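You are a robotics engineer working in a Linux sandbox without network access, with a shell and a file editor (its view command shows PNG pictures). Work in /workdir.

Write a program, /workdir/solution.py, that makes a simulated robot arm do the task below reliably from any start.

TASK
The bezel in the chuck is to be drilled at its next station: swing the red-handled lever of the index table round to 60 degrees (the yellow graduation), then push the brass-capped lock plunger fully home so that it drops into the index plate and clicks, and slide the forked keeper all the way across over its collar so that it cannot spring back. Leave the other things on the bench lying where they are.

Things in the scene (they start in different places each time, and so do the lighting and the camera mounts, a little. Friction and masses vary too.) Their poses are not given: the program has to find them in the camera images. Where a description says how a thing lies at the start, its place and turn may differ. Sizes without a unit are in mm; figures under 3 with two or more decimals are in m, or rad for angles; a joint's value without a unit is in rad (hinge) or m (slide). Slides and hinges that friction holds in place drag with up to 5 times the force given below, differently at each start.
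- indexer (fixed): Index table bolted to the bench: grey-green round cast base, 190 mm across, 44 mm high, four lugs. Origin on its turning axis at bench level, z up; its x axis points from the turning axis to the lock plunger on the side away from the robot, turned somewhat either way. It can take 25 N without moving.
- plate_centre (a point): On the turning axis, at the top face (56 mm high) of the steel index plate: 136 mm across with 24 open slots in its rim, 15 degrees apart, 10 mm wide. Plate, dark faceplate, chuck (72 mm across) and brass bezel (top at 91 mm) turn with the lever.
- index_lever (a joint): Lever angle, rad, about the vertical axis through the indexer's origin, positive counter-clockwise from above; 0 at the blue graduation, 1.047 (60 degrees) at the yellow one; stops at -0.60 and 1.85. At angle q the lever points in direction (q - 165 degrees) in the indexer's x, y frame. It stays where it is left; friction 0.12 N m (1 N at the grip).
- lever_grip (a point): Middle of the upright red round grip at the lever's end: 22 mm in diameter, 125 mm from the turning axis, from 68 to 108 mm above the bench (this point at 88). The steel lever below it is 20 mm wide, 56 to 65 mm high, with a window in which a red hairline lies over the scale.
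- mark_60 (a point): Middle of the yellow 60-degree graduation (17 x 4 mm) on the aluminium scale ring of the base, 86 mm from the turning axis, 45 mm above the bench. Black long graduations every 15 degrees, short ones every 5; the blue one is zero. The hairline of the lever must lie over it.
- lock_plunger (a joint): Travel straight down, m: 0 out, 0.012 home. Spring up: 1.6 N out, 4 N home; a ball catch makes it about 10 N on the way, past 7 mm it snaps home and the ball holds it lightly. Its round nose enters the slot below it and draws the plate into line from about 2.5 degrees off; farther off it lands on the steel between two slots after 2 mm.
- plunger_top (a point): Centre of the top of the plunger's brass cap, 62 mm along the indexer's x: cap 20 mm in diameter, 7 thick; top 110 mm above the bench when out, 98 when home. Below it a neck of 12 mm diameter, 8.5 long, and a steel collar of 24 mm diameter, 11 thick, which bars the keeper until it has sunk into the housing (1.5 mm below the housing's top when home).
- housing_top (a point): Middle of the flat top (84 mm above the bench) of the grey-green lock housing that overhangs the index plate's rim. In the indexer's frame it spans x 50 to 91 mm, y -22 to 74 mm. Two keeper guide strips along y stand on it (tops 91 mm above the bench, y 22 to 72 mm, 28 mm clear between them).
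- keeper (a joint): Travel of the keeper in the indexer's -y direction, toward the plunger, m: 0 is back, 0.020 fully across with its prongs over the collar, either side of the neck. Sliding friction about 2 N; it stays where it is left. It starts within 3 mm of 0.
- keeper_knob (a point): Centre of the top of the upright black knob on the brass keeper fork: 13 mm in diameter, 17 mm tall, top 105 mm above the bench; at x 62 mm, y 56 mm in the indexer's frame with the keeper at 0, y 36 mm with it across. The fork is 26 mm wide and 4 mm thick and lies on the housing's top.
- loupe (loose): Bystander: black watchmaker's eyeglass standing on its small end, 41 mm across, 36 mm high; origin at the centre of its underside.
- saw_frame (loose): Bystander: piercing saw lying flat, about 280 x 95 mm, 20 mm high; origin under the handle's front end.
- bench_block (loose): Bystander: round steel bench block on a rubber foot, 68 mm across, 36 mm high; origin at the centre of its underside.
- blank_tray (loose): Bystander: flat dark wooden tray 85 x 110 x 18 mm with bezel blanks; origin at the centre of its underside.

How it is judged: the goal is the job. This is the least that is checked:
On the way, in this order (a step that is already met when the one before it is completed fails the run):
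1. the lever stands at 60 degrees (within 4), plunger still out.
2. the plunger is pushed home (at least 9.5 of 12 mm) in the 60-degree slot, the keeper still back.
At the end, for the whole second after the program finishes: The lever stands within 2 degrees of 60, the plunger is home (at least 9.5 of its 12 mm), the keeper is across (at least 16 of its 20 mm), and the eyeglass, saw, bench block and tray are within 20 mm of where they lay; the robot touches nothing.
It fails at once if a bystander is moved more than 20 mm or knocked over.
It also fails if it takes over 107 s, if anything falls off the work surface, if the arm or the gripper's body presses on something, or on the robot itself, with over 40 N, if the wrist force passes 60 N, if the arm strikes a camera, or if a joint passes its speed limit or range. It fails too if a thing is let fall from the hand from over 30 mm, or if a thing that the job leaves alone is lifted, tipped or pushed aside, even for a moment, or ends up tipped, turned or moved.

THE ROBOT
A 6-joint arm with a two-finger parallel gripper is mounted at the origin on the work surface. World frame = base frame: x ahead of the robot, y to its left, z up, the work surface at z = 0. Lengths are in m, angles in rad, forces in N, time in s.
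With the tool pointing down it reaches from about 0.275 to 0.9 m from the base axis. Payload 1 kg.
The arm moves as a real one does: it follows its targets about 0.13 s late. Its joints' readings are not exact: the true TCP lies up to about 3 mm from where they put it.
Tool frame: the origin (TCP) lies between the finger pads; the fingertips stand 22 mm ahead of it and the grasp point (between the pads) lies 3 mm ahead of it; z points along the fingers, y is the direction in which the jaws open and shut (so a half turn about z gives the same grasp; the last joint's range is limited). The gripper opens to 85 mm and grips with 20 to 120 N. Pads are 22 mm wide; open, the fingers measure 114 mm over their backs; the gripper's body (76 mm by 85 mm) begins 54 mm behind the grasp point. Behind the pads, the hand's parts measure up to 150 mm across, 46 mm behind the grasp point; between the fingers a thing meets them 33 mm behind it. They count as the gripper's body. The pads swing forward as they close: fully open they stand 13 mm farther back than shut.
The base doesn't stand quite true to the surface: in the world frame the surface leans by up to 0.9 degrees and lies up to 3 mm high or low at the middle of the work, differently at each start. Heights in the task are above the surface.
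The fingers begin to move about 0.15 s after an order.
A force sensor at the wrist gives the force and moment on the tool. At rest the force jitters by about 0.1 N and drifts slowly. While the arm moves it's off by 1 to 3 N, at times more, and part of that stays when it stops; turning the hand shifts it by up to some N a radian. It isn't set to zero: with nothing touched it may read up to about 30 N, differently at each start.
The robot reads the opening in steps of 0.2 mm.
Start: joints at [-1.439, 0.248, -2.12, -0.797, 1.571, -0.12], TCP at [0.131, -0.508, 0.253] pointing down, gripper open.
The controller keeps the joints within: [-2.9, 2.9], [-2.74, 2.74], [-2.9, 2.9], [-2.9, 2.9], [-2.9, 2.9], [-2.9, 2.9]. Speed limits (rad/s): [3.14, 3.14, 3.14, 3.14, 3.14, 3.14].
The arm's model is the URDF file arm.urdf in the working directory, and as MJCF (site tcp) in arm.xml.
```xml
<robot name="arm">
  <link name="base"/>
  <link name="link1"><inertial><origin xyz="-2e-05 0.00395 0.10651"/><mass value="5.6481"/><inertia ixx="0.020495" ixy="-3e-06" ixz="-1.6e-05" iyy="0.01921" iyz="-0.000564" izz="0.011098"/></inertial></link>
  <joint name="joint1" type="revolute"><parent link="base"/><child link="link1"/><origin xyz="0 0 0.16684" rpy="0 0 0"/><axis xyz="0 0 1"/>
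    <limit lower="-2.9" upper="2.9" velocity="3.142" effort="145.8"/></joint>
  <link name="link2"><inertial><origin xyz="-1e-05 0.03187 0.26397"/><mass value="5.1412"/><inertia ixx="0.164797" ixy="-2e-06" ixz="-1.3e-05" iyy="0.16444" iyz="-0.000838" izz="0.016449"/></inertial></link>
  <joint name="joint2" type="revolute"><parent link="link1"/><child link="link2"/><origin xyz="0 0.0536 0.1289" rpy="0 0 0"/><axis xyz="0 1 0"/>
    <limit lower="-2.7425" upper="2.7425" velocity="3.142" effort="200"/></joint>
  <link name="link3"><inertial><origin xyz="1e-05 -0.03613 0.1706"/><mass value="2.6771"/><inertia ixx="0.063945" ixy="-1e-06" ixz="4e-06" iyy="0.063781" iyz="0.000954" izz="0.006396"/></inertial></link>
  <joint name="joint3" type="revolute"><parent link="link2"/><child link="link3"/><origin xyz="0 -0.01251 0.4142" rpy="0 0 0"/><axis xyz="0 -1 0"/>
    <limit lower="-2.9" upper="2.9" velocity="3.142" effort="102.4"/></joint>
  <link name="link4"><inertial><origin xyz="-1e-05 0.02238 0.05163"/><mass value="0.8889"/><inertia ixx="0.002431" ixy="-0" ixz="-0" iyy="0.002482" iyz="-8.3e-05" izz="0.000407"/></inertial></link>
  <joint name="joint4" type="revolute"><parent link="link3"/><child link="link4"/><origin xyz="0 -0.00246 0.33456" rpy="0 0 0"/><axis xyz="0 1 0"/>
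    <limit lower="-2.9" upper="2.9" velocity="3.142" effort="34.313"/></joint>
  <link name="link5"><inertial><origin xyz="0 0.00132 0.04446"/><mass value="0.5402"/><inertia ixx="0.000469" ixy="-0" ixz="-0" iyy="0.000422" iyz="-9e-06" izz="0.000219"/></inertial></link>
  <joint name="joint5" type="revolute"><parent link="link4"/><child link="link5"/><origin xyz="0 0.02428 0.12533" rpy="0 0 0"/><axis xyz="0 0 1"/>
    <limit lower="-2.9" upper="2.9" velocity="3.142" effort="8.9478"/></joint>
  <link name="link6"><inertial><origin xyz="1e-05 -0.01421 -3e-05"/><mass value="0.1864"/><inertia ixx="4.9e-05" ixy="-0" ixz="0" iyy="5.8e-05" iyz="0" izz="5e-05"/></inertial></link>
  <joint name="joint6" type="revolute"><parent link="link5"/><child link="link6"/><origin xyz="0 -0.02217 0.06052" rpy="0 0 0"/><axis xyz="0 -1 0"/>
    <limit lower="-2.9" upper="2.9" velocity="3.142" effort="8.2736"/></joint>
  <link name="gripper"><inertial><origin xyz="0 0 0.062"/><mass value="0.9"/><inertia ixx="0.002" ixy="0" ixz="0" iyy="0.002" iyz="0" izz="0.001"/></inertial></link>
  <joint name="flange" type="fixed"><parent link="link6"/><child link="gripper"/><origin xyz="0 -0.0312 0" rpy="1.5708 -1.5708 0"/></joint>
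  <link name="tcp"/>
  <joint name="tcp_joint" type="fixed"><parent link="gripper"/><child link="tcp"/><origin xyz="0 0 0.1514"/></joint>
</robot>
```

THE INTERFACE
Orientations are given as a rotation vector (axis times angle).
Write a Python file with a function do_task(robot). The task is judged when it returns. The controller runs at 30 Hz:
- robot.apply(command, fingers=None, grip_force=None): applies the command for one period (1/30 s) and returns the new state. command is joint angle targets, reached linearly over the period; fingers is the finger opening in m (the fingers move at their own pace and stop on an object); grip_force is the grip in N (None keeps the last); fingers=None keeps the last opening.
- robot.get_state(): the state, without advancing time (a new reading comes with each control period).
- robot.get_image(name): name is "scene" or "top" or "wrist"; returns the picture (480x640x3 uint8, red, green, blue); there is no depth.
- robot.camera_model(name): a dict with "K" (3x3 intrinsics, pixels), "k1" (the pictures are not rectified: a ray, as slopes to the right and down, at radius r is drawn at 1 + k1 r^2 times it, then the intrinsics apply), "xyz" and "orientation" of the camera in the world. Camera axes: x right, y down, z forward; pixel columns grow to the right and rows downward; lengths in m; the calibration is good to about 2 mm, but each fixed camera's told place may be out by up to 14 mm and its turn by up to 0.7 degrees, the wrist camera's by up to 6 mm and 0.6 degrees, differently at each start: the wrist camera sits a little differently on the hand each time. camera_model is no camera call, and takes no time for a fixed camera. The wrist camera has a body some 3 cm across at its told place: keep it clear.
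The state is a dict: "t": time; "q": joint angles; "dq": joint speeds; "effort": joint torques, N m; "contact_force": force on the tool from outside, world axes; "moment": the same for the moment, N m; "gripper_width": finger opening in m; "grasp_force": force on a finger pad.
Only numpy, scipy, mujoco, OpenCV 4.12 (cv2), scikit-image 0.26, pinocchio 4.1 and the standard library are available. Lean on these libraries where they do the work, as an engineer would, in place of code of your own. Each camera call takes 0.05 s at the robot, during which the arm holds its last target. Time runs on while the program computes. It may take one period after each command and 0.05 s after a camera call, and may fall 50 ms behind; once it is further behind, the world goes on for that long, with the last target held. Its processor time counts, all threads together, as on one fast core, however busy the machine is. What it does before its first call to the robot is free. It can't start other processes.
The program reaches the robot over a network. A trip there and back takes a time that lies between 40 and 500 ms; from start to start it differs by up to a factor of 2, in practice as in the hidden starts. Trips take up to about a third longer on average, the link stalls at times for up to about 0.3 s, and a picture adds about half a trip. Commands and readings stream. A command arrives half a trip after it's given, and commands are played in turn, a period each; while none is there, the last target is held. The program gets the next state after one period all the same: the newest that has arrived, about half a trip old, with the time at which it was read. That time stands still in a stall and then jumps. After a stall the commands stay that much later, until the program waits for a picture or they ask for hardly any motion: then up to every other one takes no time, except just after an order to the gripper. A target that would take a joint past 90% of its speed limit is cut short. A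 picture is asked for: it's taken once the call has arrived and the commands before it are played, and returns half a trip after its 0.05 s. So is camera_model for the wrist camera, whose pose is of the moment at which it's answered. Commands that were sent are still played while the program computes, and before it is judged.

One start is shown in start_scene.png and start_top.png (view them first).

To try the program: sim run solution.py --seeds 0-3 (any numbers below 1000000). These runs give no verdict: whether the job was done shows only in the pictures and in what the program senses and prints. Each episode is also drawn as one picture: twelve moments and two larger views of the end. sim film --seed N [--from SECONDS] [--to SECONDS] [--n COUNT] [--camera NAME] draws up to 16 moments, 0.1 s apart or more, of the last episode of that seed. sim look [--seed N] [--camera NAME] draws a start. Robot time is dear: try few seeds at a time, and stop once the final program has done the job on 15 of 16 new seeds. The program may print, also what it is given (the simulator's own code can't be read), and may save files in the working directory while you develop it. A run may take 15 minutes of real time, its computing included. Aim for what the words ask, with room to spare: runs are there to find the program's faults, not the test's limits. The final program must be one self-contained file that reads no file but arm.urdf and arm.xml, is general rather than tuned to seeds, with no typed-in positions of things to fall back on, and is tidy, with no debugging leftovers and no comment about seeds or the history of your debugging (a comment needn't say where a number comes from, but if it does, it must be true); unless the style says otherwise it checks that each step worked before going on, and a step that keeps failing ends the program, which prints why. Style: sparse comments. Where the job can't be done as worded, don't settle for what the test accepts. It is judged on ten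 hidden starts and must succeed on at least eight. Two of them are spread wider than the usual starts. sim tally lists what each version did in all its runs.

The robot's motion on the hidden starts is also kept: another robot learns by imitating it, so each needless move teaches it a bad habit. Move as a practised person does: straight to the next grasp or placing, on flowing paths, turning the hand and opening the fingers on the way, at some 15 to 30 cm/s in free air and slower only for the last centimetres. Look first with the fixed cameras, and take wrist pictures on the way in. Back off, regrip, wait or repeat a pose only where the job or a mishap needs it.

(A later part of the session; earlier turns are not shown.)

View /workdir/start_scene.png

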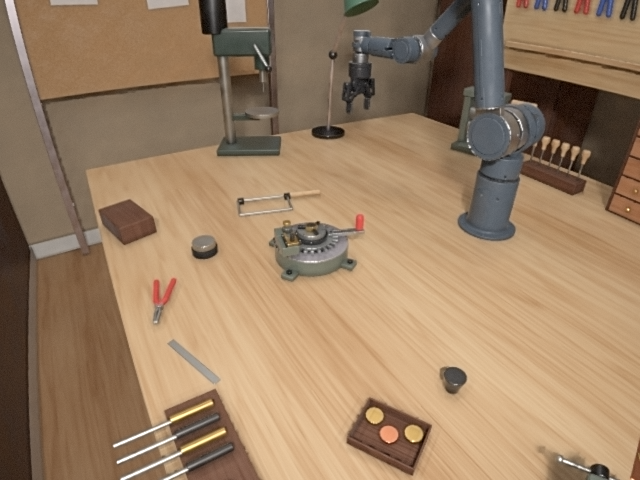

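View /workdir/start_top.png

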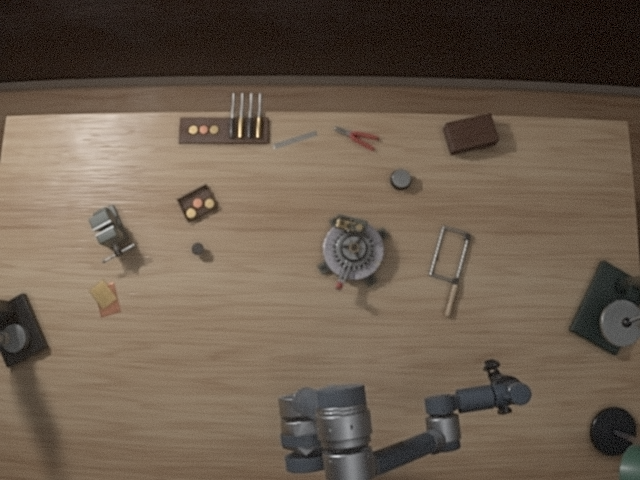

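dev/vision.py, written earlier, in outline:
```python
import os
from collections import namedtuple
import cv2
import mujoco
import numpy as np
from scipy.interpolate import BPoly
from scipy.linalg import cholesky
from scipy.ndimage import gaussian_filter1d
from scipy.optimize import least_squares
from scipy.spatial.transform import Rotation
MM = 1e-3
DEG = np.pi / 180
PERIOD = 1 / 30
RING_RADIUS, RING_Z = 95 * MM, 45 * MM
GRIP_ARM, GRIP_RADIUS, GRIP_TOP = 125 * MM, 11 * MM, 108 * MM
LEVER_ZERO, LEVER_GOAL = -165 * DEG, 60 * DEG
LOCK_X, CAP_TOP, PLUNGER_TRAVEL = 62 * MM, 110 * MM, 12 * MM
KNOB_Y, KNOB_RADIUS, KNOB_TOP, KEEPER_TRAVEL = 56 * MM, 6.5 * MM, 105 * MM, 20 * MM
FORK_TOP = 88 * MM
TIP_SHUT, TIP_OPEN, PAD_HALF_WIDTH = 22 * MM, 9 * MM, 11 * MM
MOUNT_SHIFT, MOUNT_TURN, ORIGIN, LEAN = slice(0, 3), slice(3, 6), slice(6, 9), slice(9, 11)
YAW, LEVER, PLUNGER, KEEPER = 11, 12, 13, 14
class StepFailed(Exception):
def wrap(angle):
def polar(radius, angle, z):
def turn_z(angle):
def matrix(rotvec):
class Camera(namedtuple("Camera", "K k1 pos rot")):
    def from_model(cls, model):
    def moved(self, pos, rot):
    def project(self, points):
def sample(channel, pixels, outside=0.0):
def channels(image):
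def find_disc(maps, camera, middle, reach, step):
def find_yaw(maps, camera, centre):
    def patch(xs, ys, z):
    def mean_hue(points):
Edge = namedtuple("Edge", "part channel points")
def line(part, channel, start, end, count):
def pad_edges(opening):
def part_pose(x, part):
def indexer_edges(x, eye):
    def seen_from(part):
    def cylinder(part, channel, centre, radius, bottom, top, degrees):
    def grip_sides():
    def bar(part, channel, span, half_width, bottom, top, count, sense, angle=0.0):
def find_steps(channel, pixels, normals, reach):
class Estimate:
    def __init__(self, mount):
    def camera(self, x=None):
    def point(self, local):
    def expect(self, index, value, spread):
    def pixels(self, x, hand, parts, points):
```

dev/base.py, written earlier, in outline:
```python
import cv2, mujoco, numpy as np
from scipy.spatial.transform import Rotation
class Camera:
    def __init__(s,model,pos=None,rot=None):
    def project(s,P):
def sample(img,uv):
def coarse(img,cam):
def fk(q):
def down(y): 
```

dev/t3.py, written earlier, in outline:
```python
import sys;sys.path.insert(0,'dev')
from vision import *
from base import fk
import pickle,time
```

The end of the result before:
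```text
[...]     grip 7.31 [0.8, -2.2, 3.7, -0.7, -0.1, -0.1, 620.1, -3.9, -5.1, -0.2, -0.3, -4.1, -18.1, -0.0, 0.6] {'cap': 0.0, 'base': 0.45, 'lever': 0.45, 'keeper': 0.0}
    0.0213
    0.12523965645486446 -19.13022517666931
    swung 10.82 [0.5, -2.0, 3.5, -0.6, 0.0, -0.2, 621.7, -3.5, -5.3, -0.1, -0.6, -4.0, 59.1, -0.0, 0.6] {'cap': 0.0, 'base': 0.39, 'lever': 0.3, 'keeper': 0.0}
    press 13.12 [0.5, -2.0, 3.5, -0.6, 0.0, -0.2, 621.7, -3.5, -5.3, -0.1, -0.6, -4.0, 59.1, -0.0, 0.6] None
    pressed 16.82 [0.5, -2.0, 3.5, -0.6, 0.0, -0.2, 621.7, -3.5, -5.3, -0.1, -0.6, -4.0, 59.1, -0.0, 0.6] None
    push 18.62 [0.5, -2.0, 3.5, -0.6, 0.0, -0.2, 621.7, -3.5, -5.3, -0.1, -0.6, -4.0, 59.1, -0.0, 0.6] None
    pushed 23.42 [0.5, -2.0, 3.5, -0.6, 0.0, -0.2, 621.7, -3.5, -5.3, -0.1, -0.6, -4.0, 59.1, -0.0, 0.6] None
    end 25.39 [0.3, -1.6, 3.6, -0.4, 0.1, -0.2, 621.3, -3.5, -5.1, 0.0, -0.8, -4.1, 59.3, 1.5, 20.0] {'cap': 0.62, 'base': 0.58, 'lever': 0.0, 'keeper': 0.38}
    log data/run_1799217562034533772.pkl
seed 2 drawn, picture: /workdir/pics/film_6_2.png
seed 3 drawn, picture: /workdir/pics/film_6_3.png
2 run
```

```bash
cd /workdir; cat > dev/plot.py <<'E'
import sys;sys.path.insert(0,'dev')
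from vision import *
from base import fk
import pickle
np.set_printoptions(precision=1,suppress=True,linewidth=200)
for f in sys.argv[1:]:
    D=pickle.load(open(f,'rb'));L=D['log'];M={m[0]:m for m in D['mark']};x=M['swung'][2];pos,rot=part_pose(x,'base')
    def loc(q):
        p,R=fk(q);return (p+R[:,2]*.022-pos)@rot*1e3
    for a,b,st in (('grip','swung',5),('press','pressed',3),('push','pushed',4)):
        print(a);f0=L[M[a][1]-1][1]['contact_force']
        for i in range(M[a][1],M[b][1]+12,st):
            q,s,_=L[i];print(round(s['t'],2),loc(q),loc(s['q']),(s['contact_force']-f0)@rot,s['gripper_width'])
    I=[p[1][...,::-1] for p in D['pics'][1:]]
    cv2.imwrite('pics/z.png',cv2.resize(np.vstack([np.hstack(I[:2]),np.hstack(I[2:])]),None,fx=1.5,fy=1.5,interpolation=cv2.INTER_CUBIC))
E
python dev/plot.py data/run_*.pkl
```

View /workdir/pics/z.png

View /workdir/pics/film_6_2.png

```text
grip
6.54 [-114.7  -52.    73.7] [-114.   -52.    74.4] [ 0.5  0.  -0.1] 0.0213
6.71 [-114.7  -52.    73.7] [-114.   -52.    74.4] [ 0.1 -0.1  1.3] 0.0213
6.88 [-114.4  -52.6   73.7] [-114.   -52.    74.3] [-0.3 -0.3  2. ] 0.0213
7.04 [-111.1  -59.4   73.8] [-114.   -52.    74.4] [-0.2 -0.3  2. ] 0.0213
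7.2 [-102.9  -72.9   73.9] [-114.   -52.    74.3] [-0.2 -0.3  2. ] 0.0213
7.38 [-90.7 -87.6  74.1] [-113.5  -53.    74.3] [-1.3  3.1  1.2] 0.0213
7.53 [ -76.4 -100.4   74.3] [-109.5  -60.8   74.3] [-0.5  3.   0.8] 0.0213
7.7 [ -61.5 -110.1   74.4] [-100.7  -74.4   74.2] [ 5.5  7.6 -9. ] 0.0213
7.88 [ -49.1 -116.1   74.5] [-87.9 -88.8  74.1] [  6.3   8.3 -12.5] 0.0213
8.04 [ -40.1 -119.5   74.6] [ -73.9 -100.6   73.9] [  5.    9.6 -12.4] 0.0213
8.21 [ -34.9 -121.1   74.6] [ -60.2 -109.1   73.8] [  4.1   8.9 -11.9] 0.0213
8.38 [ -33.6 -121.4   74.7] [ -49.  -114.5   73.7] [  3.3   8.9 -11. ] 0.0213
8.54 [ -33.6 -121.4   74.7] [ -41.1 -117.4   73.7] [  3.4   9.1 -10.6] 0.0213
9.28 [ -33.6 -121.4   74.7] [ -34.5 -121.4   73.9] [ 1.2  2.  -3.9] 0.050055
9.44 [ -33.7 -121.4   84.3] [ -34.2 -121.3   73.9] [ 1.   2.1 -3.7] 0.050055
9.61 [ -32.9 -120.3  113.2] [ -34.1 -121.3   73.9] [ 0.9  2.1 -3.7] 0.050055
press
11.61 [ 62.   -0.  115.9] [ 62.   -0.1 116.1] [-0.2  0.1 -0. ] 0.0
11.7 [ 62.   -0.  115.5] [ 62.   -0.1 116.1] [-0.1  0.1 -0. ] 0.0
11.81 [ 62.   -0.  115.1] [ 62.  -0. 116.] [ 0. -0. -0.] 0.0
11.9 [ 62.   -0.  114.7] [ 62.  -0. 116.] [-0.1  0.   0.1] 0.0
12.01 [ 62.   -0.  114.3] [ 62.   0. 116.] [-0.1 -0.   0.1] 0.0
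12.11 [ 62.   -0.  113.9] [ 62.    0.  115.8] [-0.1  0.1 -0.1] 0.0
12.2 [ 62.   -0.  113.5] [ 62.1   0.  115.4] [-0.  0. -0.] 0.0
12.31 [ 62.   -0.  113.1] [ 62.2   0.1 115. ] [ 0.   0.1 -0.1] 0.0
12.41 [ 62.   -0.  112.7] [ 62.2   0.1 114.7] [-0.1  0.1 -0. ] 0.0
12.51 [ 62.   -0.  112.3] [ 62.3   0.1 114.3] [ 0.1 -0.   0. ] 0.0
12.61 [ 62.   -0.  111.9] [ 62.3   0.1 114. ] [ 0.  -0.1 -0.1] 0.0
12.71 [ 62.   -0.  111.5] [ 62.4   0.2 113.6] [ 0.1 -0.   0.1] 0.0
12.81 [ 62.   -0.  111.1] [ 62.5   0.2 113.3] [-0.1  0.1  0.1] 0.0
12.91 [ 62.   -0.  110.7] [ 62.5   0.2 113. ] [-0.1  0.1 -0.1] 0.0
13.0 [ 62.   -0.  110.3] [ 62.6   0.3 112.6] [ 0.  0. -0.] 0.0
13.1 [ 62.   -0.  109.9] [ 62.7   0.3 112.3] [-0.   0.1  0. ] 0.0
13.2 [ 62.   -0.  109.5] [ 62.7   0.3 111.9] [-0.3 -0.   0.4] 0.0
13.31 [ 62.   -0.  109.1] [ 62.7   0.3 111.6] [0.1 0.3 0.4] 0.0
13.4 [ 62.   -0.  108.7] [ 62.7   0.3 111.2] [0.5 0.3 0.7] -0.0
13.5 [ 62.   -0.  108.3] [ 62.5   0.2 110.7] [0.6 0.3 0.7] -0.0
13.61 [ 62.  -0. 108.] [ 62.5   0.2 110.3] [-0.  -0.   1.8] -0.0
13.71 [ 62.   -0.  107.6] [ 62.5   0.2 110.1] [-1.2 -0.5  3.9] -0.0
13.81 [ 62.   -0.  107.2] [ 62.5   0.2 109.9] [-2.2 -0.9  5.7] 0.0
13.91 [ 62.   -0.  106.8] [ 62.6   0.3 109.8] [-3.9 -1.7  8.6] 0.0
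14.0 [ 62.   -0.  106.4] [ 62.6   0.3 109.7] [-4.6 -2.1  9.2] 0.0
14.11 [ 62.  -0. 106.] [ 62.7   0.3 109.6] [-6.6 -2.8 12. ] 0.0
14.2 [ 62.   -0.  105.8] [ 62.6   0.3 109.3] [-6.2 -3.  11.5] 0.0
14.31 [ 62.   -0.  105.8] [ 62.6   0.3 108.6] [-5.2 -2.  10.2] 0.0
14.41 [ 62.   -0.  105.8] [ 62.6   0.3 108.1] [-3.7 -1.7  7.4] 0.0
14.51 [ 62.   -0.  105.8] [ 62.6   0.3 107.7] [-5.1 -2.   9.4] 0.0
14.61 [ 62.   -0.  105.8] [ 62.6   0.3 107.3] [-4.6 -1.6  9.4] 0.0
14.7 [ 62.   -0.  105.8] [ 62.6   0.3 107.3] [-4.8 -1.8  9.4] 0.0
14.8 [ 62.   -0.  105.8] [ 62.6   0.3 107.3] [-4.9 -1.8  9.3] 0.0
14.9 [ 62.   -0.  105.8] [ 62.6   0.3 107.3] [-4.9 -1.8  9.4] 0.0
15.01 [ 62.   -0.  105.8] [ 62.6   0.3 107.3] [-4.9 -1.8  9.4] 0.0
15.11 [ 62.   -0.  105.8] [ 62.6   0.3 107.3] [-4.9 -1.8  9.3] 0.0
15.21 [ 62.    0.  107.3] [ 62.6   0.3 107.3] [-4.9 -1.8  9.4] 0.0
15.3 [ 62.    1.  115.1] [ 62.6   0.3 107.3] [-4.9 -1.8  9.4] 0.0
15.41 [ 62.   13.5 121.5] [ 62.6   0.3 107.3] [-4.9 -1.8  9.4] 0.0
15.5 [ 62.   33.  122.6] [ 62.6   0.3 107.4] [-5.  -1.8  9.5] 0.0
push
16.98 [62.  79.9 94. ] [62.  80.1 94.3] [ 0.  -0.  -0.1] 0.0
17.11 [62.  79.1 94. ] [61.9 80.1 94. ] [-0.   0.  -0.2] 0.0
17.24 [62.  78.3 94. ] [61.9 80.1 94. ] [-0.  -0.  -0.1] 0.0
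17.38 [62.  77.5 94. ] [61.9 80.  94. ] [-0.1  0.  -0.1] 0.0
17.51 [62.  76.7 94. ] [62.1 80.2 94.2] [ 0.1  0.  -0.2] 0.0
17.63 [62.  75.9 94. ] [62.3 80.3 94.3] [ 0.  -0.  -0.1] 0.0
17.77 [62.  75.1 94. ] [62.  78.9 93.6] [-0.  -0.1 -0.4] 0.0
17.91 [62.  74.3 94. ] [61.8 77.4 92.9] [-0.  -0.   0.1] 0.0
18.04 [62.  73.5 94. ] [61.6 76.2 92.5] [-0.1 -0.2 -0.2] 0.0
18.18 [62.  72.7 94. ] [61.9 75.5 93.4] [0.3 0.1 0.1] 0.0
18.31 [62.  71.9 94. ] [61.9 74.6 93.7] [0.  0.4 0.1] 0.0
18.44 [62.  71.1 94. ] [62.  73.9 93.9] [-0.1  0.3  0.1] 0.0
18.57 [62.  70.3 94. ] [62. 73. 94.] [-0.1  0.3 -0.2] 0.0
18.71 [62.  69.5 94. ] [62.  72.3 94. ] [-0.   0.3  0. ] 0.0
18.83 [62.  68.7 94. ] [61.9 71.8 94.1] [ 0.4  1.2 -0.6] -0.0
18.97 [62.  67.9 94. ] [61.9 71.8 94.2] [ 1.5  3.3 -2. ] -0.0
19.1 [62.  67.1 94. ] [61.8 71.7 94.3] [ 3.   5.5 -3.6] -0.0
19.24 [62.  66.3 94. ] [61.7 71.6 94.4] [ 4.2  7.5 -5. ] -0.0
19.38 [62.  65.5 94. ] [61.6 71.5 94.5] [ 4.9  9.1 -6.3] -0.0
19.51 [62.  64.8 94. ] [61.6 70.7 94.5] [ 5.1  9.  -6.2] -0.0
19.64 [62. 64. 94.] [61.7 69.9 94.5] [ 5.1  8.9 -6.3] -0.0
19.77 [62.  63.2 94. ] [61.6 69.2 94.5] [ 5.2  9.  -6.1] -0.0
19.91 [62.  62.4 94. ] [61.7 68.4 94.5] [ 5.   8.9 -6.4] -0.0
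20.04 [62.  61.6 94. ] [61.6 67.6 94.5] [ 5.1  9.  -6.3] -0.0
20.18 [62.  60.8 94. ] [61.6 67.1 94.5] [ 5.7  9.8 -7. ] -0.0
20.31 [62.  60.8 94. ] [61.6 67.  94.6] [ 6.8 11.3 -8.2] -0.0
20.44 [62.  60.8 94. ] [61.5 66.9 94.7] [ 7.8 12.8 -9.3] -0.0
20.57 [62.  60.8 94. ] [61.4 66.8 94.8] [  8.9  14.4 -10.8] -0.0
20.71 [62.  60.8 94. ] [61.4 66.8 94.8] [  9.2  15.  -11.1] -0.0
20.84 [62.  60.8 94. ] [61.4 66.8 94.8] [  9.3  14.9 -11.1] -0.0
20.98 [62.  60.8 94. ] [61.4 66.8 94.8] [  9.2  14.9 -11.1] -0.0
21.11 [62.  60.8 94. ] [61.4 66.8 94.8] [  9.2  15.  -11.1] -0.0
21.24 [62.  61.  95.5] [61.4 66.8 94.8] [  9.2  14.9 -11. ] -0.0
21.38 [ 62.   59.8 107.7] [61.4 66.8 94.8] [  9.2  15.  -11.1] -0.0
21.51 [ 62.   49.8 129.2] [61.4 66.8 94.8] [  9.2  14.9 -11.1] -0.0
grip
7.34 [-126.2    8.9   73.8] [-125.7    8.    74.6] [-0.1 -0.2  0.4] 0.0213
7.51 [-126.2    8.9   73.8] [-125.6    8.    74.6] [-0.6 -0.4  1. ] 0.0213
7.67 [-126.2    8.2   73.8] [-125.6    8.    74.6] [-0.5 -0.2  1.1] 0.0213
7.84 [-126.5    0.4   73.9] [-125.6    8.    74.6] [-0.6 -0.2  1.1] 0.0213
8.01 [-125.5  -16.    74. ] [-125.6    8.    74.6] [-0.5 -0.3  1.1] 0.0213
8.18 [-121.5  -35.2   74.1] [-125.6    8.    74.6] [-0.5 -0.2  1.1] 0.0213
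8.34 [-114.6  -53.6   74.3] [-125.6    8.    74.6] [ 1.4  2.6 -0.4] 0.0213
8.51 [-104.9  -70.6   74.4] [-125.7   -1.7   74.5] [1.3 1.9 0.8] 0.0213
8.68 [-92.7 -85.9  74.4] [-124.2  -18.7   74.4] [ 6.6  2.6 -4.7] 0.0213
8.84 [-78.3 -99.1  74.5] [-119.9  -36.9   74.3] [ 6.7  4.2 -9.1] 0.0213
9.01 [ -62.9 -109.4   74.6] [-112.6  -54.7   74.2] [ 6.7  3.9 -8.7] 0.0213
9.18 [ -50.  -115.7   74.6] [-102.6  -71.3   74.1] [ 5.2  3.9 -7. ] 0.0213
9.34 [ -40.6 -119.2   74.6] [-90.1 -86.2  74. ] [ 3.   3.5 -6.2] 0.0213
9.51 [ -35.2 -120.9   74.6] [-75.4 -99.   73.9] [ 3.   2.7 -5.5] 0.0213
9.68 [ -33.9 -121.2   74.6] [ -60.7 -108.3   73.9] [ 1.5  2.  -4.9] 0.0213
9.84 [ -33.9 -121.2   74.6] [ -48.7 -114.1   73.8] [ 1.3  1.9 -4.8] 0.0213
10.82 [ -33.9 -121.2   74.6] [ -34.2 -121.4   74.1] [ 2.9  2.4 -5.2] 0.050055
10.98 [ -33.7 -121.2   84.3] [ -34.2 -121.4   74.2] [ 2.9  2.4 -5.2] 0.050055
11.15 [ -32.6 -120.2  113.2] [ -34.  -121.5   74.3] [ 3.   2.4 -5.2] 0.050055
press
13.15 [ 62.    0.  115.9] [ 62.   -0.3 116.4] [ 0.2 -0.  -0. ] 0.0
13.25 [ 62.    0.  115.5] [ 62.   -0.2 116.2] [ 0.1 -0.1  0. ] 0.0
13.35 [ 62.    0.  115.1] [ 62.   -0.1 116.1] [ 0.2 -0.1  0.2] 0.0
13.45 [ 62.    0.  114.7] [ 62.   -0.1 116.1] [ 0.1 -0.  -0. ] 0.0
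13.55 [ 62.    0.  114.3] [ 62.  -0. 116.] [ 0.1 -0.   0. ] 0.0
13.65 [ 62.    0.  113.9] [ 62.   -0.1 116. ] [ 0.2  0.1 -0.1] 0.0
13.75 [ 62.    0.  113.5] [ 62.  -0. 116.] [ 0.1 -0.1  0.2] 0.0
13.85 [ 62.    0.  113.1] [ 62.   -0.  115.6] [ 0.1 -0.2  0. ] 0.0
13.95 [ 62.    0.  112.7] [ 62.1  -0.  115.3] [0.1 0.  0.1] 0.0
14.05 [ 62.    0.  112.3] [ 62.1  -0.  114.9] [-0.   0.   0.1] 0.0
14.15 [ 62.    0.  111.9] [ 62.2  -0.  114.6] [ 0.  -0.   0.1] 0.0
14.25 [ 62.    0.  111.5] [ 62.2  -0.  114.2] [0.1 0.1 0. ] 0.0
14.35 [ 62.    0.  111.1] [ 62.3  -0.  113.8] [ 0.2 -0.1  0. ] 0.0
14.45 [ 62.    0.  110.7] [ 62.3  -0.  113.5] [ 0.1  0.  -0. ] 0.0
14.55 [ 62.    0.  110.3] [ 62.4  -0.  113.1] [ 0.1 -0.   0.1] 0.0
14.65 [ 62.    0.  109.9] [ 62.5  -0.  112.8] [ 0.1 -0.1  0. ] 0.0
14.74 [ 62.    0.  109.5] [ 62.5  -0.  112.4] [-0.1  0.1  0.1] 0.0
14.85 [ 62.    0.  109.1] [ 62.6  -0.  112.2] [-0.5 -0.1  0.6] -0.0
14.94 [ 62.    0.  108.7] [ 62.6  -0.  111.8] [-0.5  0.   0.5] -0.0
15.05 [ 62.    0.  108.3] [ 62.6  -0.  111.4] [-0.6 -0.2  0.6] -0.0
15.15 [ 62.   0. 108.] [ 62.7  -0.  111. ] [-0.1  0.   0.9] -0.0
15.25 [ 62.    0.  107.6] [ 62.7  -0.  110.7] [-0.4 -0.   1.7] -0.0
15.35 [ 62.    0.  107.2] [ 62.7  -0.  110.5] [-1.1 -0.   3.1] -0.0
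15.45 [ 62.    0.  106.8] [ 62.8  -0.  110.4] [-2.4 -0.1  5.1] -0.0
15.55 [ 62.    0.  106.4] [ 62.8  -0.  110.2] [-3.8 -0.1  7.2] -0.0
15.65 [ 62.   0. 106.] [ 62.8  -0.  110.1] [-5.2 -0.   9.1] -0.0
15.75 [ 62.    0.  105.6] [ 62.9   0.  110. ] [-6.8 -0.1 10.7] -0.0
15.85 [ 62.    0.  105.3] [ 62.9   0.  109.9] [-8.5 -0.1 12.7] -0.0
15.95 [ 62.    0.  105.3] [ 62.9  -0.  109.3] [-6.5 -0.1 10.3] -0.0
16.04 [ 62.    0.  105.3] [ 62.8  -0.  108.8] [-6.7 -0.2 10.9] -0.0
16.15 [ 62.    0.  105.3] [ 62.8  -0.  108.2] [-4.7 -0.1  7.6] -0.0
16.25 [ 62.    0.  105.3] [ 62.8   0.  107.6] [-4.2 -0.1  7.6] -0.0
16.35 [ 62.    0.  105.3] [ 62.8   0.  107.1] [-3.9 -0.1  7.5] -0.0
16.44 [ 62.    0.  105.3] [ 62.7   0.  106.6] [-2.6 -0.   5.5] -0.0
16.55 [ 62.    0.  105.3] [ 62.7   0.  106.3] [-1.3 -0.1  4.4] -0.0
16.65 [ 62.    0.  105.3] [ 62.7   0.  106.1] [-0.6 -0.2  3.7] -0.0
16.75 [ 62.    0.  105.3] [ 62.6   0.  105.9] [ 0.3 -0.1  3.3] -0.0
16.85 [ 62.    0.  105.7] [ 62.6   0.  105.7] [1.  0.1 2.8] 0.0
16.95 [ 62.    0.2 111.4] [ 62.5   0.  105.7] [1.3 0.2 2.7] 0.0
17.05 [ 62.    7.7 120.2] [ 62.5   0.  105.6] [1.7 0.1 2.5] 0.0
17.15 [ 62.   26.2 122.4] [ 62.5   0.  105.7] [2.1 0.1 2.5] 0.0
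push
18.65 [62.  79.9 94. ] [62.4 80.1 94.5] [-0.   0.1 -0.1] 0.0
18.78 [62.  79.1 94. ] [62.4 80.1 94.5] [-0. -0. -0.] 0.0
18.92 [62.  78.3 94. ] [62.5 80.1 94.7] [-0.   0.   0.2] 0.0
19.05 [62.  77.5 94. ] [62.5 80.1 94.4] [-0.1  0.1 -0. ] 0.0
19.18 [62.  76.7 94. ] [62.5 80.1 94.3] [-0.1 -0.   0.1] 0.0
19.32 [62.  75.9 94. ] [62.4 80.1 94.3] [ 0.1 -0.   0.2] 0.0
19.45 [62.  75.1 94. ] [61.8 80.1 93.8] [-0.2 -0.   0. ] 0.0
19.58 [62.  74.3 94. ] [61.9 79.1 93.8] [-0.   0.1  0.2] 0.0
19.72 [62.  73.5 94. ] [61.8 77.7 93.5] [-0.   0.2  0.1] 0.0
19.85 [62.  72.7 94. ] [61.8 76.6 93.3] [ 0.  -0.   0.1] 0.0
19.98 [62.  71.9 94. ] [61.8 75.7 93.2] [-0.2  0.2  0.3] 0.0
20.12 [62.  71.1 94. ] [61.7 74.8 93.1] [-0.2  0.1 -0. ] 0.0
20.25 [62.  70.3 94. ] [61.7 74.  92.9] [-0.1  0.   0. ] 0.0
20.38 [62.  69.5 94. ] [61.6 73.6 92.9] [-0.   0.8 -0.4] 0.0
20.52 [62.  68.7 94. ] [61.5 73.6 93.1] [ 0.7  2.2 -1.6] -0.0
20.65 [62.  67.9 94. ] [61.4 73.5 93.2] [ 1.6  3.8 -2.9] -0.0
20.78 [62.  67.1 94. ] [61.4 73.4 93.3] [ 2.2  5.2 -4.1] -0.0
20.92 [62.  66.3 94. ] [61.4 72.6 93.3] [ 2.4  5.4 -4. ] -0.0
21.05 [62.  65.5 94. ] [61.4 71.8 93.3] [ 2.4  5.4 -4.3] -0.0
21.18 [62.  64.8 94. ] [61.4 71.  93.3] [ 2.5  5.5 -4.3] -0.0
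21.32 [62. 64. 94.] [61.4 70.2 93.3] [ 2.5  5.4 -4.3] -0.0
21.45 [62.  63.2 94. ] [61.4 69.4 93.3] [ 2.5  5.4 -4.2] -0.0
21.58 [62.  62.4 94. ] [61.4 68.6 93.3] [ 2.6  5.4 -4.1] -0.0
21.72 [62.  61.6 94. ] [61.4 68.1 93.3] [ 2.7  5.9 -4.2] -0.0
21.85 [62.  60.8 94. ] [61.4 68.  93.3] [ 3.   7.  -4.5] -0.0
21.98 [62. 60. 94.] [61.4 68.  93.3] [ 3.1  8.  -4.7] -0.0
22.12 [62.  59.2 94. ] [61.4 67.9 93.4] [ 3.4  9.1 -4.9] -0.0
22.25 [62.  58.4 94. ] [61.4 67.9 93.5] [ 3.6 10.4 -5.2] -0.0
22.38 [62.  57.6 94. ] [61.3 67.8 93.5] [ 3.7 11.3 -5.2] -0.0
22.52 [62.  57.4 94. ] [61.3 67.8 93.5] [ 4.1 12.1 -5.4] -0.0
22.65 [62.  57.4 94. ] [61.3 67.8 93.6] [ 4.3 13.  -5.4] -0.0
22.78 [62.  57.4 94. ] [61.3 67.7 93.6] [ 4.6 14.  -5.7] -0.0
22.91 [62.  57.4 94. ] [61.2 67.7 93.6] [ 4.7 15.  -5.9] -0.0
23.05 [62.  57.4 94. ] [61.2 67.7 93.6] [ 4.9 15.6 -6.1] -0.0
23.18 [62.  57.4 94. ] [61.2 67.7 93.6] [ 5.  15.7 -5.9] -0.0
23.32 [62.  57.4 94. ] [61.2 67.7 93.6] [ 5.  15.7 -6. ] -0.0
23.45 [62.  57.6 94.3] [61.2 67.7 93.6] [ 4.9 15.8 -6.1] -0.0
23.58 [ 62.   59.1 103.3] [61.2 67.7 93.6] [ 5.  15.7 -6.1] -0.0
23.72 [ 62.   53.  123.6] [61.2 67.7 93.6] [ 4.9 15.8 -6.1] -0.0
```

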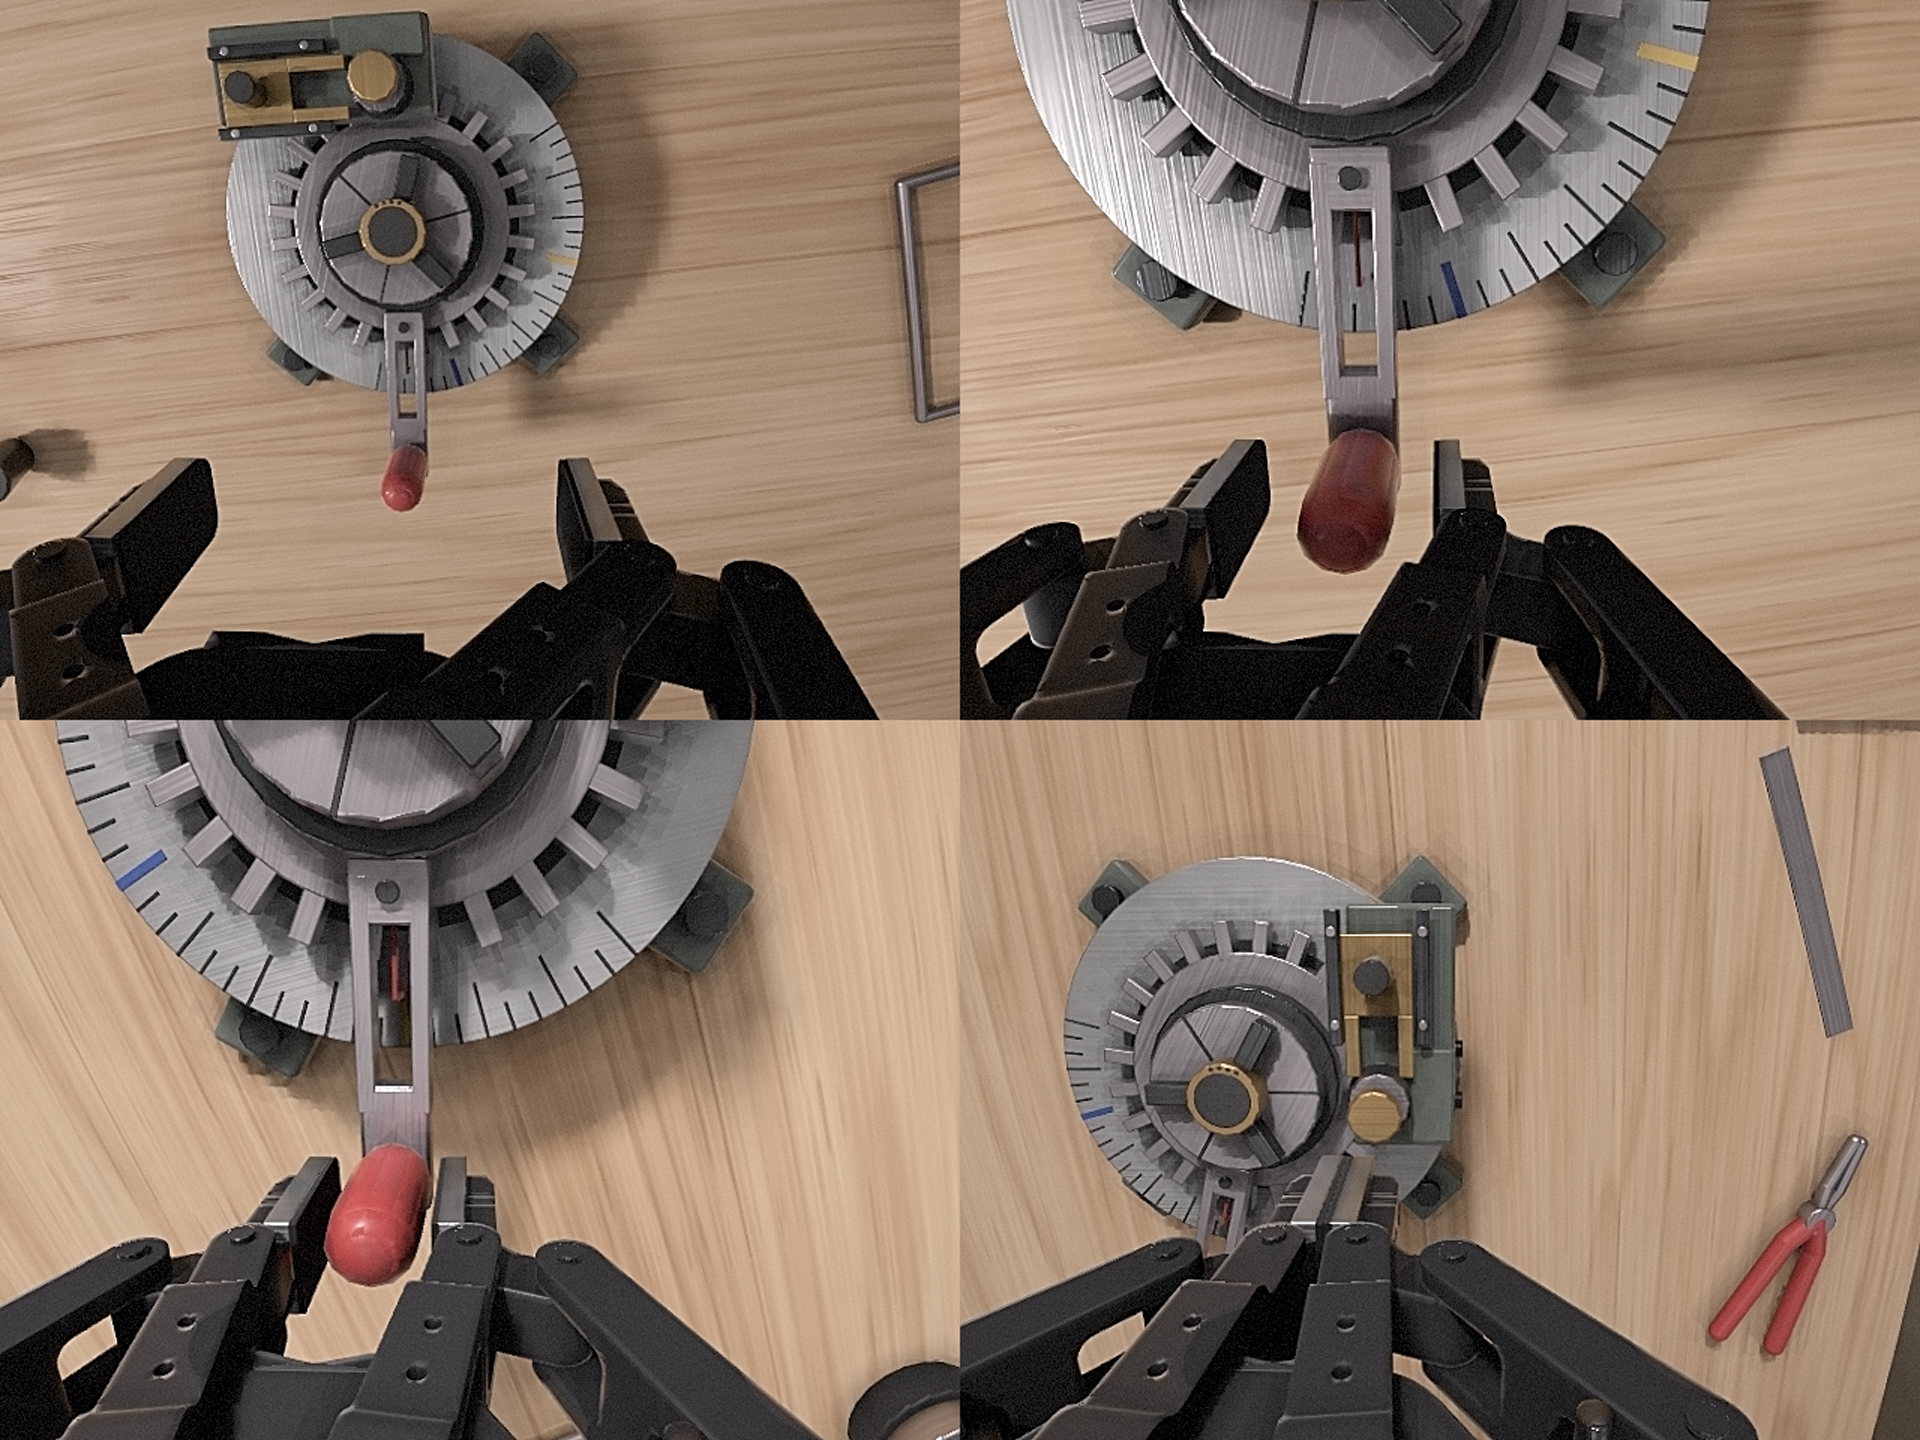

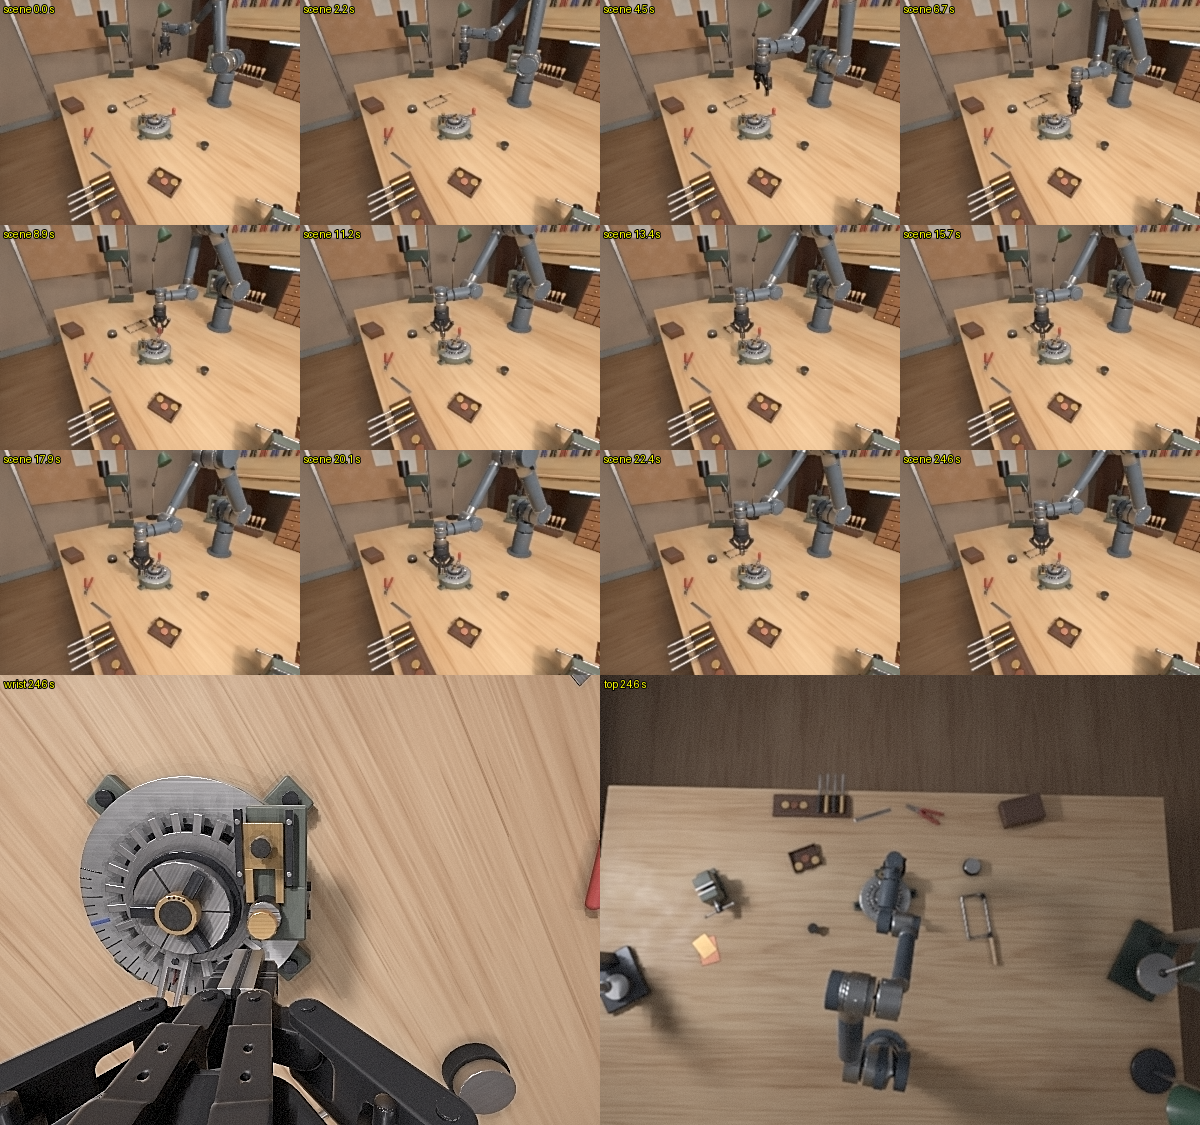

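```bash
cd /workdir; cat > dev/bundle.py <<'E'
import sys;sys.path.insert(0,'dev')
from t3 import *
import glob
runs=sorted(glob.glob('data/run_*'))[:2]
def ring(r,z,a0,a1,n,part='base',c=(0,0)): return Edge(part,'yellow',(polar(r,np.linspace(a0,a1,n)*DEG,z)+(*c,0))*MM)
G0=np.array([95,45,11.3,91, 8.7,11,0.])
def outl(x,eye,g,pads):
    E=indexer_edges(x,eye)
    p=E[0].points.copy();p[:,:2]*=np.where(p[:,2:]>0,g[0]/95,1);p[:,2]*=g[1]/45;E[0]=E[0]._replace(points=p)
    p=E[1].points.copy();p[:,:2]*=g[2]/11.3;p[:,2]*=g[3]/91;E[1]=E[1]._replace(points=p)
    E=E[:2]+E[7:11]+([E[2]]+E[3:5] if pads!=2 else [])
    if pads==1:
        P=pad_edges(0.085413)
        for i in (2,5):P[i].points[:,0]=g[4]*MM
        for i in (1,4):P[i].points[:,0]=-g[5]*MM
        E+=P
    return E
views=[];X0=[]
for k in (0,1):
    D=pickle.load(open(f'data/hover_{k}.pkl','rb'));Rn=pickle.load(open(runs[k],'rb'))
    p,R=fk(D['log'][-1][1]['q']);mount=Camera.from_model(D['wm']).moved(-R.T@p,R.T)
    V=[(im,st['q']) for im,st,q in D['pics']]+[(im,Rn['log'][i][1]['q']) for n,im,i in Rn['pics'][1:]]
    x0=Rn['mark'][0][2];X0.append(x0)
    for j,(im,q) in enumerate(V):
        e=Estimate(mount);e.x=x0.copy();e.cov=np.diag(np.r_[[1e-5]*6,[.003]*3,[.003]*3,1e-3,1e-4,1e-3]**2)
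        pads=1 if j in(0,1,4) else 2 if j==7 else 0;hand=fk(q)
        e.fit(channels(im),hand,lambda x,eye:outl(x,eye,G0,pads),(8,5,3,2))
        px,n,o,f,E=e.dbg;f=f&(abs(o)<1.2)
        part=np.array([a.part for a in E for _ in a.points[1:]])
        views.append((k,e,hand,pads,px+n*o[:,None],n,f,{a:part==a for a in set(part)},e.camera().moved(*hand).pos))
def res(v,free,pr=False):
    g=G0.copy();g[free]=v[:len(free)];v=v[len(free):];out=[]
    for i,(k,e,hand,pads,obs,n,f,parts,eye) in enumerate(views):
        x=X0[k].copy();x[:12]+=v[12*k:12*k+12]/U[:12];d=v[24+6*i:30+6*i];x[6:12]+=d/U[6:12];x[14]=e.x[14]
        pts=np.vstack([a.points[:-1] for a in outl(e.x,eye,g,pads)])
        r=((e.pixels(x,hand,parts,pts)-obs)*n).sum(1)[f]
        out+=[r,d/[.4,.4,.4,.1,.1,.1]]
        if pr:print(k,i%8,d,r.std().round(2))
    for k in (0,1):
        x=X0[k][:12]*U[:12]+v[12*k:12*k+12];out.append(x[3:6]/.4)
        if pr:print(x)
    if pr:print('G',g)
    return np.concatenate(out)
for free in ([0,2,4,5],[0,1,2,3,4,5]):
    s=least_squares(res,np.r_[G0[free],np.zeros(24+6*16)],args=(free,),max_nfev=6);res(s.x,free,True);print(s.cost)
E
python dev/bundle.py
python -c "
import pickle,glob,cv2,numpy as np
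D=pickle.load(open(sorted(glob.glob('data/run_*'))[1],'rb'))
a=D['pics'][3][1][100:260,120:360,::-1];b=D['pics'][4][1][70:230,50:290,::-1]
cv2.imwrite('pics/z.png',cv2.resize(np.vstack([a,b]),None,fx=5,fy=5,interpolation=cv2.INTER_CUBIC))"
```

View /workdir/pics/z.png

```text
0 0 [-0.13  0.11 -0.05  0.    0.06  0.02] 0.27
0 1 [-0.45 -0.14 -0.11  0.03 -0.    0.  ] 0.28
0 2 [ 0.04  0.43 -0.01 -0.01 -0.01  0.  ] 0.31
0 3 [ 0.01  0.1  -0.27 -0.03 -0.1  -0.01] 0.33
0 4 [ 0.07  0.15  0.08 -0.01  0.06  0.02] 0.27
0 5 [-0.73 -0.83  0.32  0.03 -0.04  0.02] 0.27
0 6 [ 1.11 -0.24  0.23 -0.01  0.08 -0.08] 0.35
0 7 [ 0.08  0.42 -0.19 -0.01 -0.06  0.03] 0.39
1 0 [ 0.02  0.16 -0.03 -0.    0.04 -0.06] 0.28
1 1 [-0.41  0.13 -0.21  0.01  0.01 -0.01] 0.29
1 2 [-0.02  1.05  0.09 -0.05  0.03  0.08] 0.29
1 3 [-0.02  0.2  -0.32  0.   -0.07  0.  ] 0.42
1 4 [ 0.23  0.24  0.14 -0.03  0.05 -0.04] 0.29
1 5 [-0.65 -1.15  0.44  0.05 -0.    0.06] 0.27
1 6 [ 0.61 -0.69  0.09  0.02 -0.03 -0.02] 0.35
1 7 [ 0.24  0.05 -0.19 -0.   -0.03 -0.  ] 0.35
[  5.86  -1.74   0.77  -0.    -0.03  -0.45 563.2    2.79  -3.07   0.27  -0.13 -31.36]
[  0.71  -1.74   3.9   -0.48   0.12  -0.16 621.36  -2.54  -4.48   0.03  -0.87  -4.03]
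G [94.45 45.   11.19 91.    9.45 10.95  0.  ]
159.4109440623826
0 0 [-0.18  0.04 -0.08  0.01  0.06  0.03] 0.27
0 1 [-0.43 -0.13 -0.06  0.03 -0.03  0.  ] 0.28
0 2 [ 0.01  0.31 -0.02 -0.04  0.02  0.01] 0.31
0 3 [ 0.04  0.11 -0.37 -0.04 -0.08 -0.04] 0.32
0 4 [0.   0.08 0.06 0.   0.06 0.02] 0.27
0 5 [-0.67 -0.69  0.44  0.05 -0.07  0.01] 0.31
0 6 [ 1.14 -0.1   0.31  0.    0.07 -0.04] 0.3
0 7 [ 0.09  0.38 -0.27 -0.01 -0.03  0.  ] 0.34
1 0 [-0.02  0.07 -0.08  0.01  0.03 -0.05] 0.28
1 1 [-0.39  0.16 -0.2   0.02 -0.02 -0.01] 0.29
1 2 [-0.01  0.99  0.13 -0.07  0.04  0.08] 0.29
1 3 [-0.03  0.17 -0.39 -0.02 -0.04 -0.01] 0.41
1 4 [ 0.19  0.15  0.09 -0.02  0.05 -0.03] 0.29
1 5 [-0.61 -1.03  0.58  0.08 -0.01  0.03] 0.3
1 6 [ 0.57 -0.55  0.18  0.03 -0.04  0.02] 0.4
1 7 [ 0.3   0.05 -0.31 -0.02 -0.01 -0.03] 0.3
[  5.9   -1.94   0.72  -0.07  -0.05  -0.48 563.14   2.66  -2.96   0.23  -0.07 -31.33]
[  0.71  -1.99   3.81  -0.57   0.13  -0.2  621.36  -2.65  -4.36   0.    -0.85  -3.99]
G [94.65 44.28 11.18 91.14  9.43 10.96  0.  ]
152.8834759840073
```

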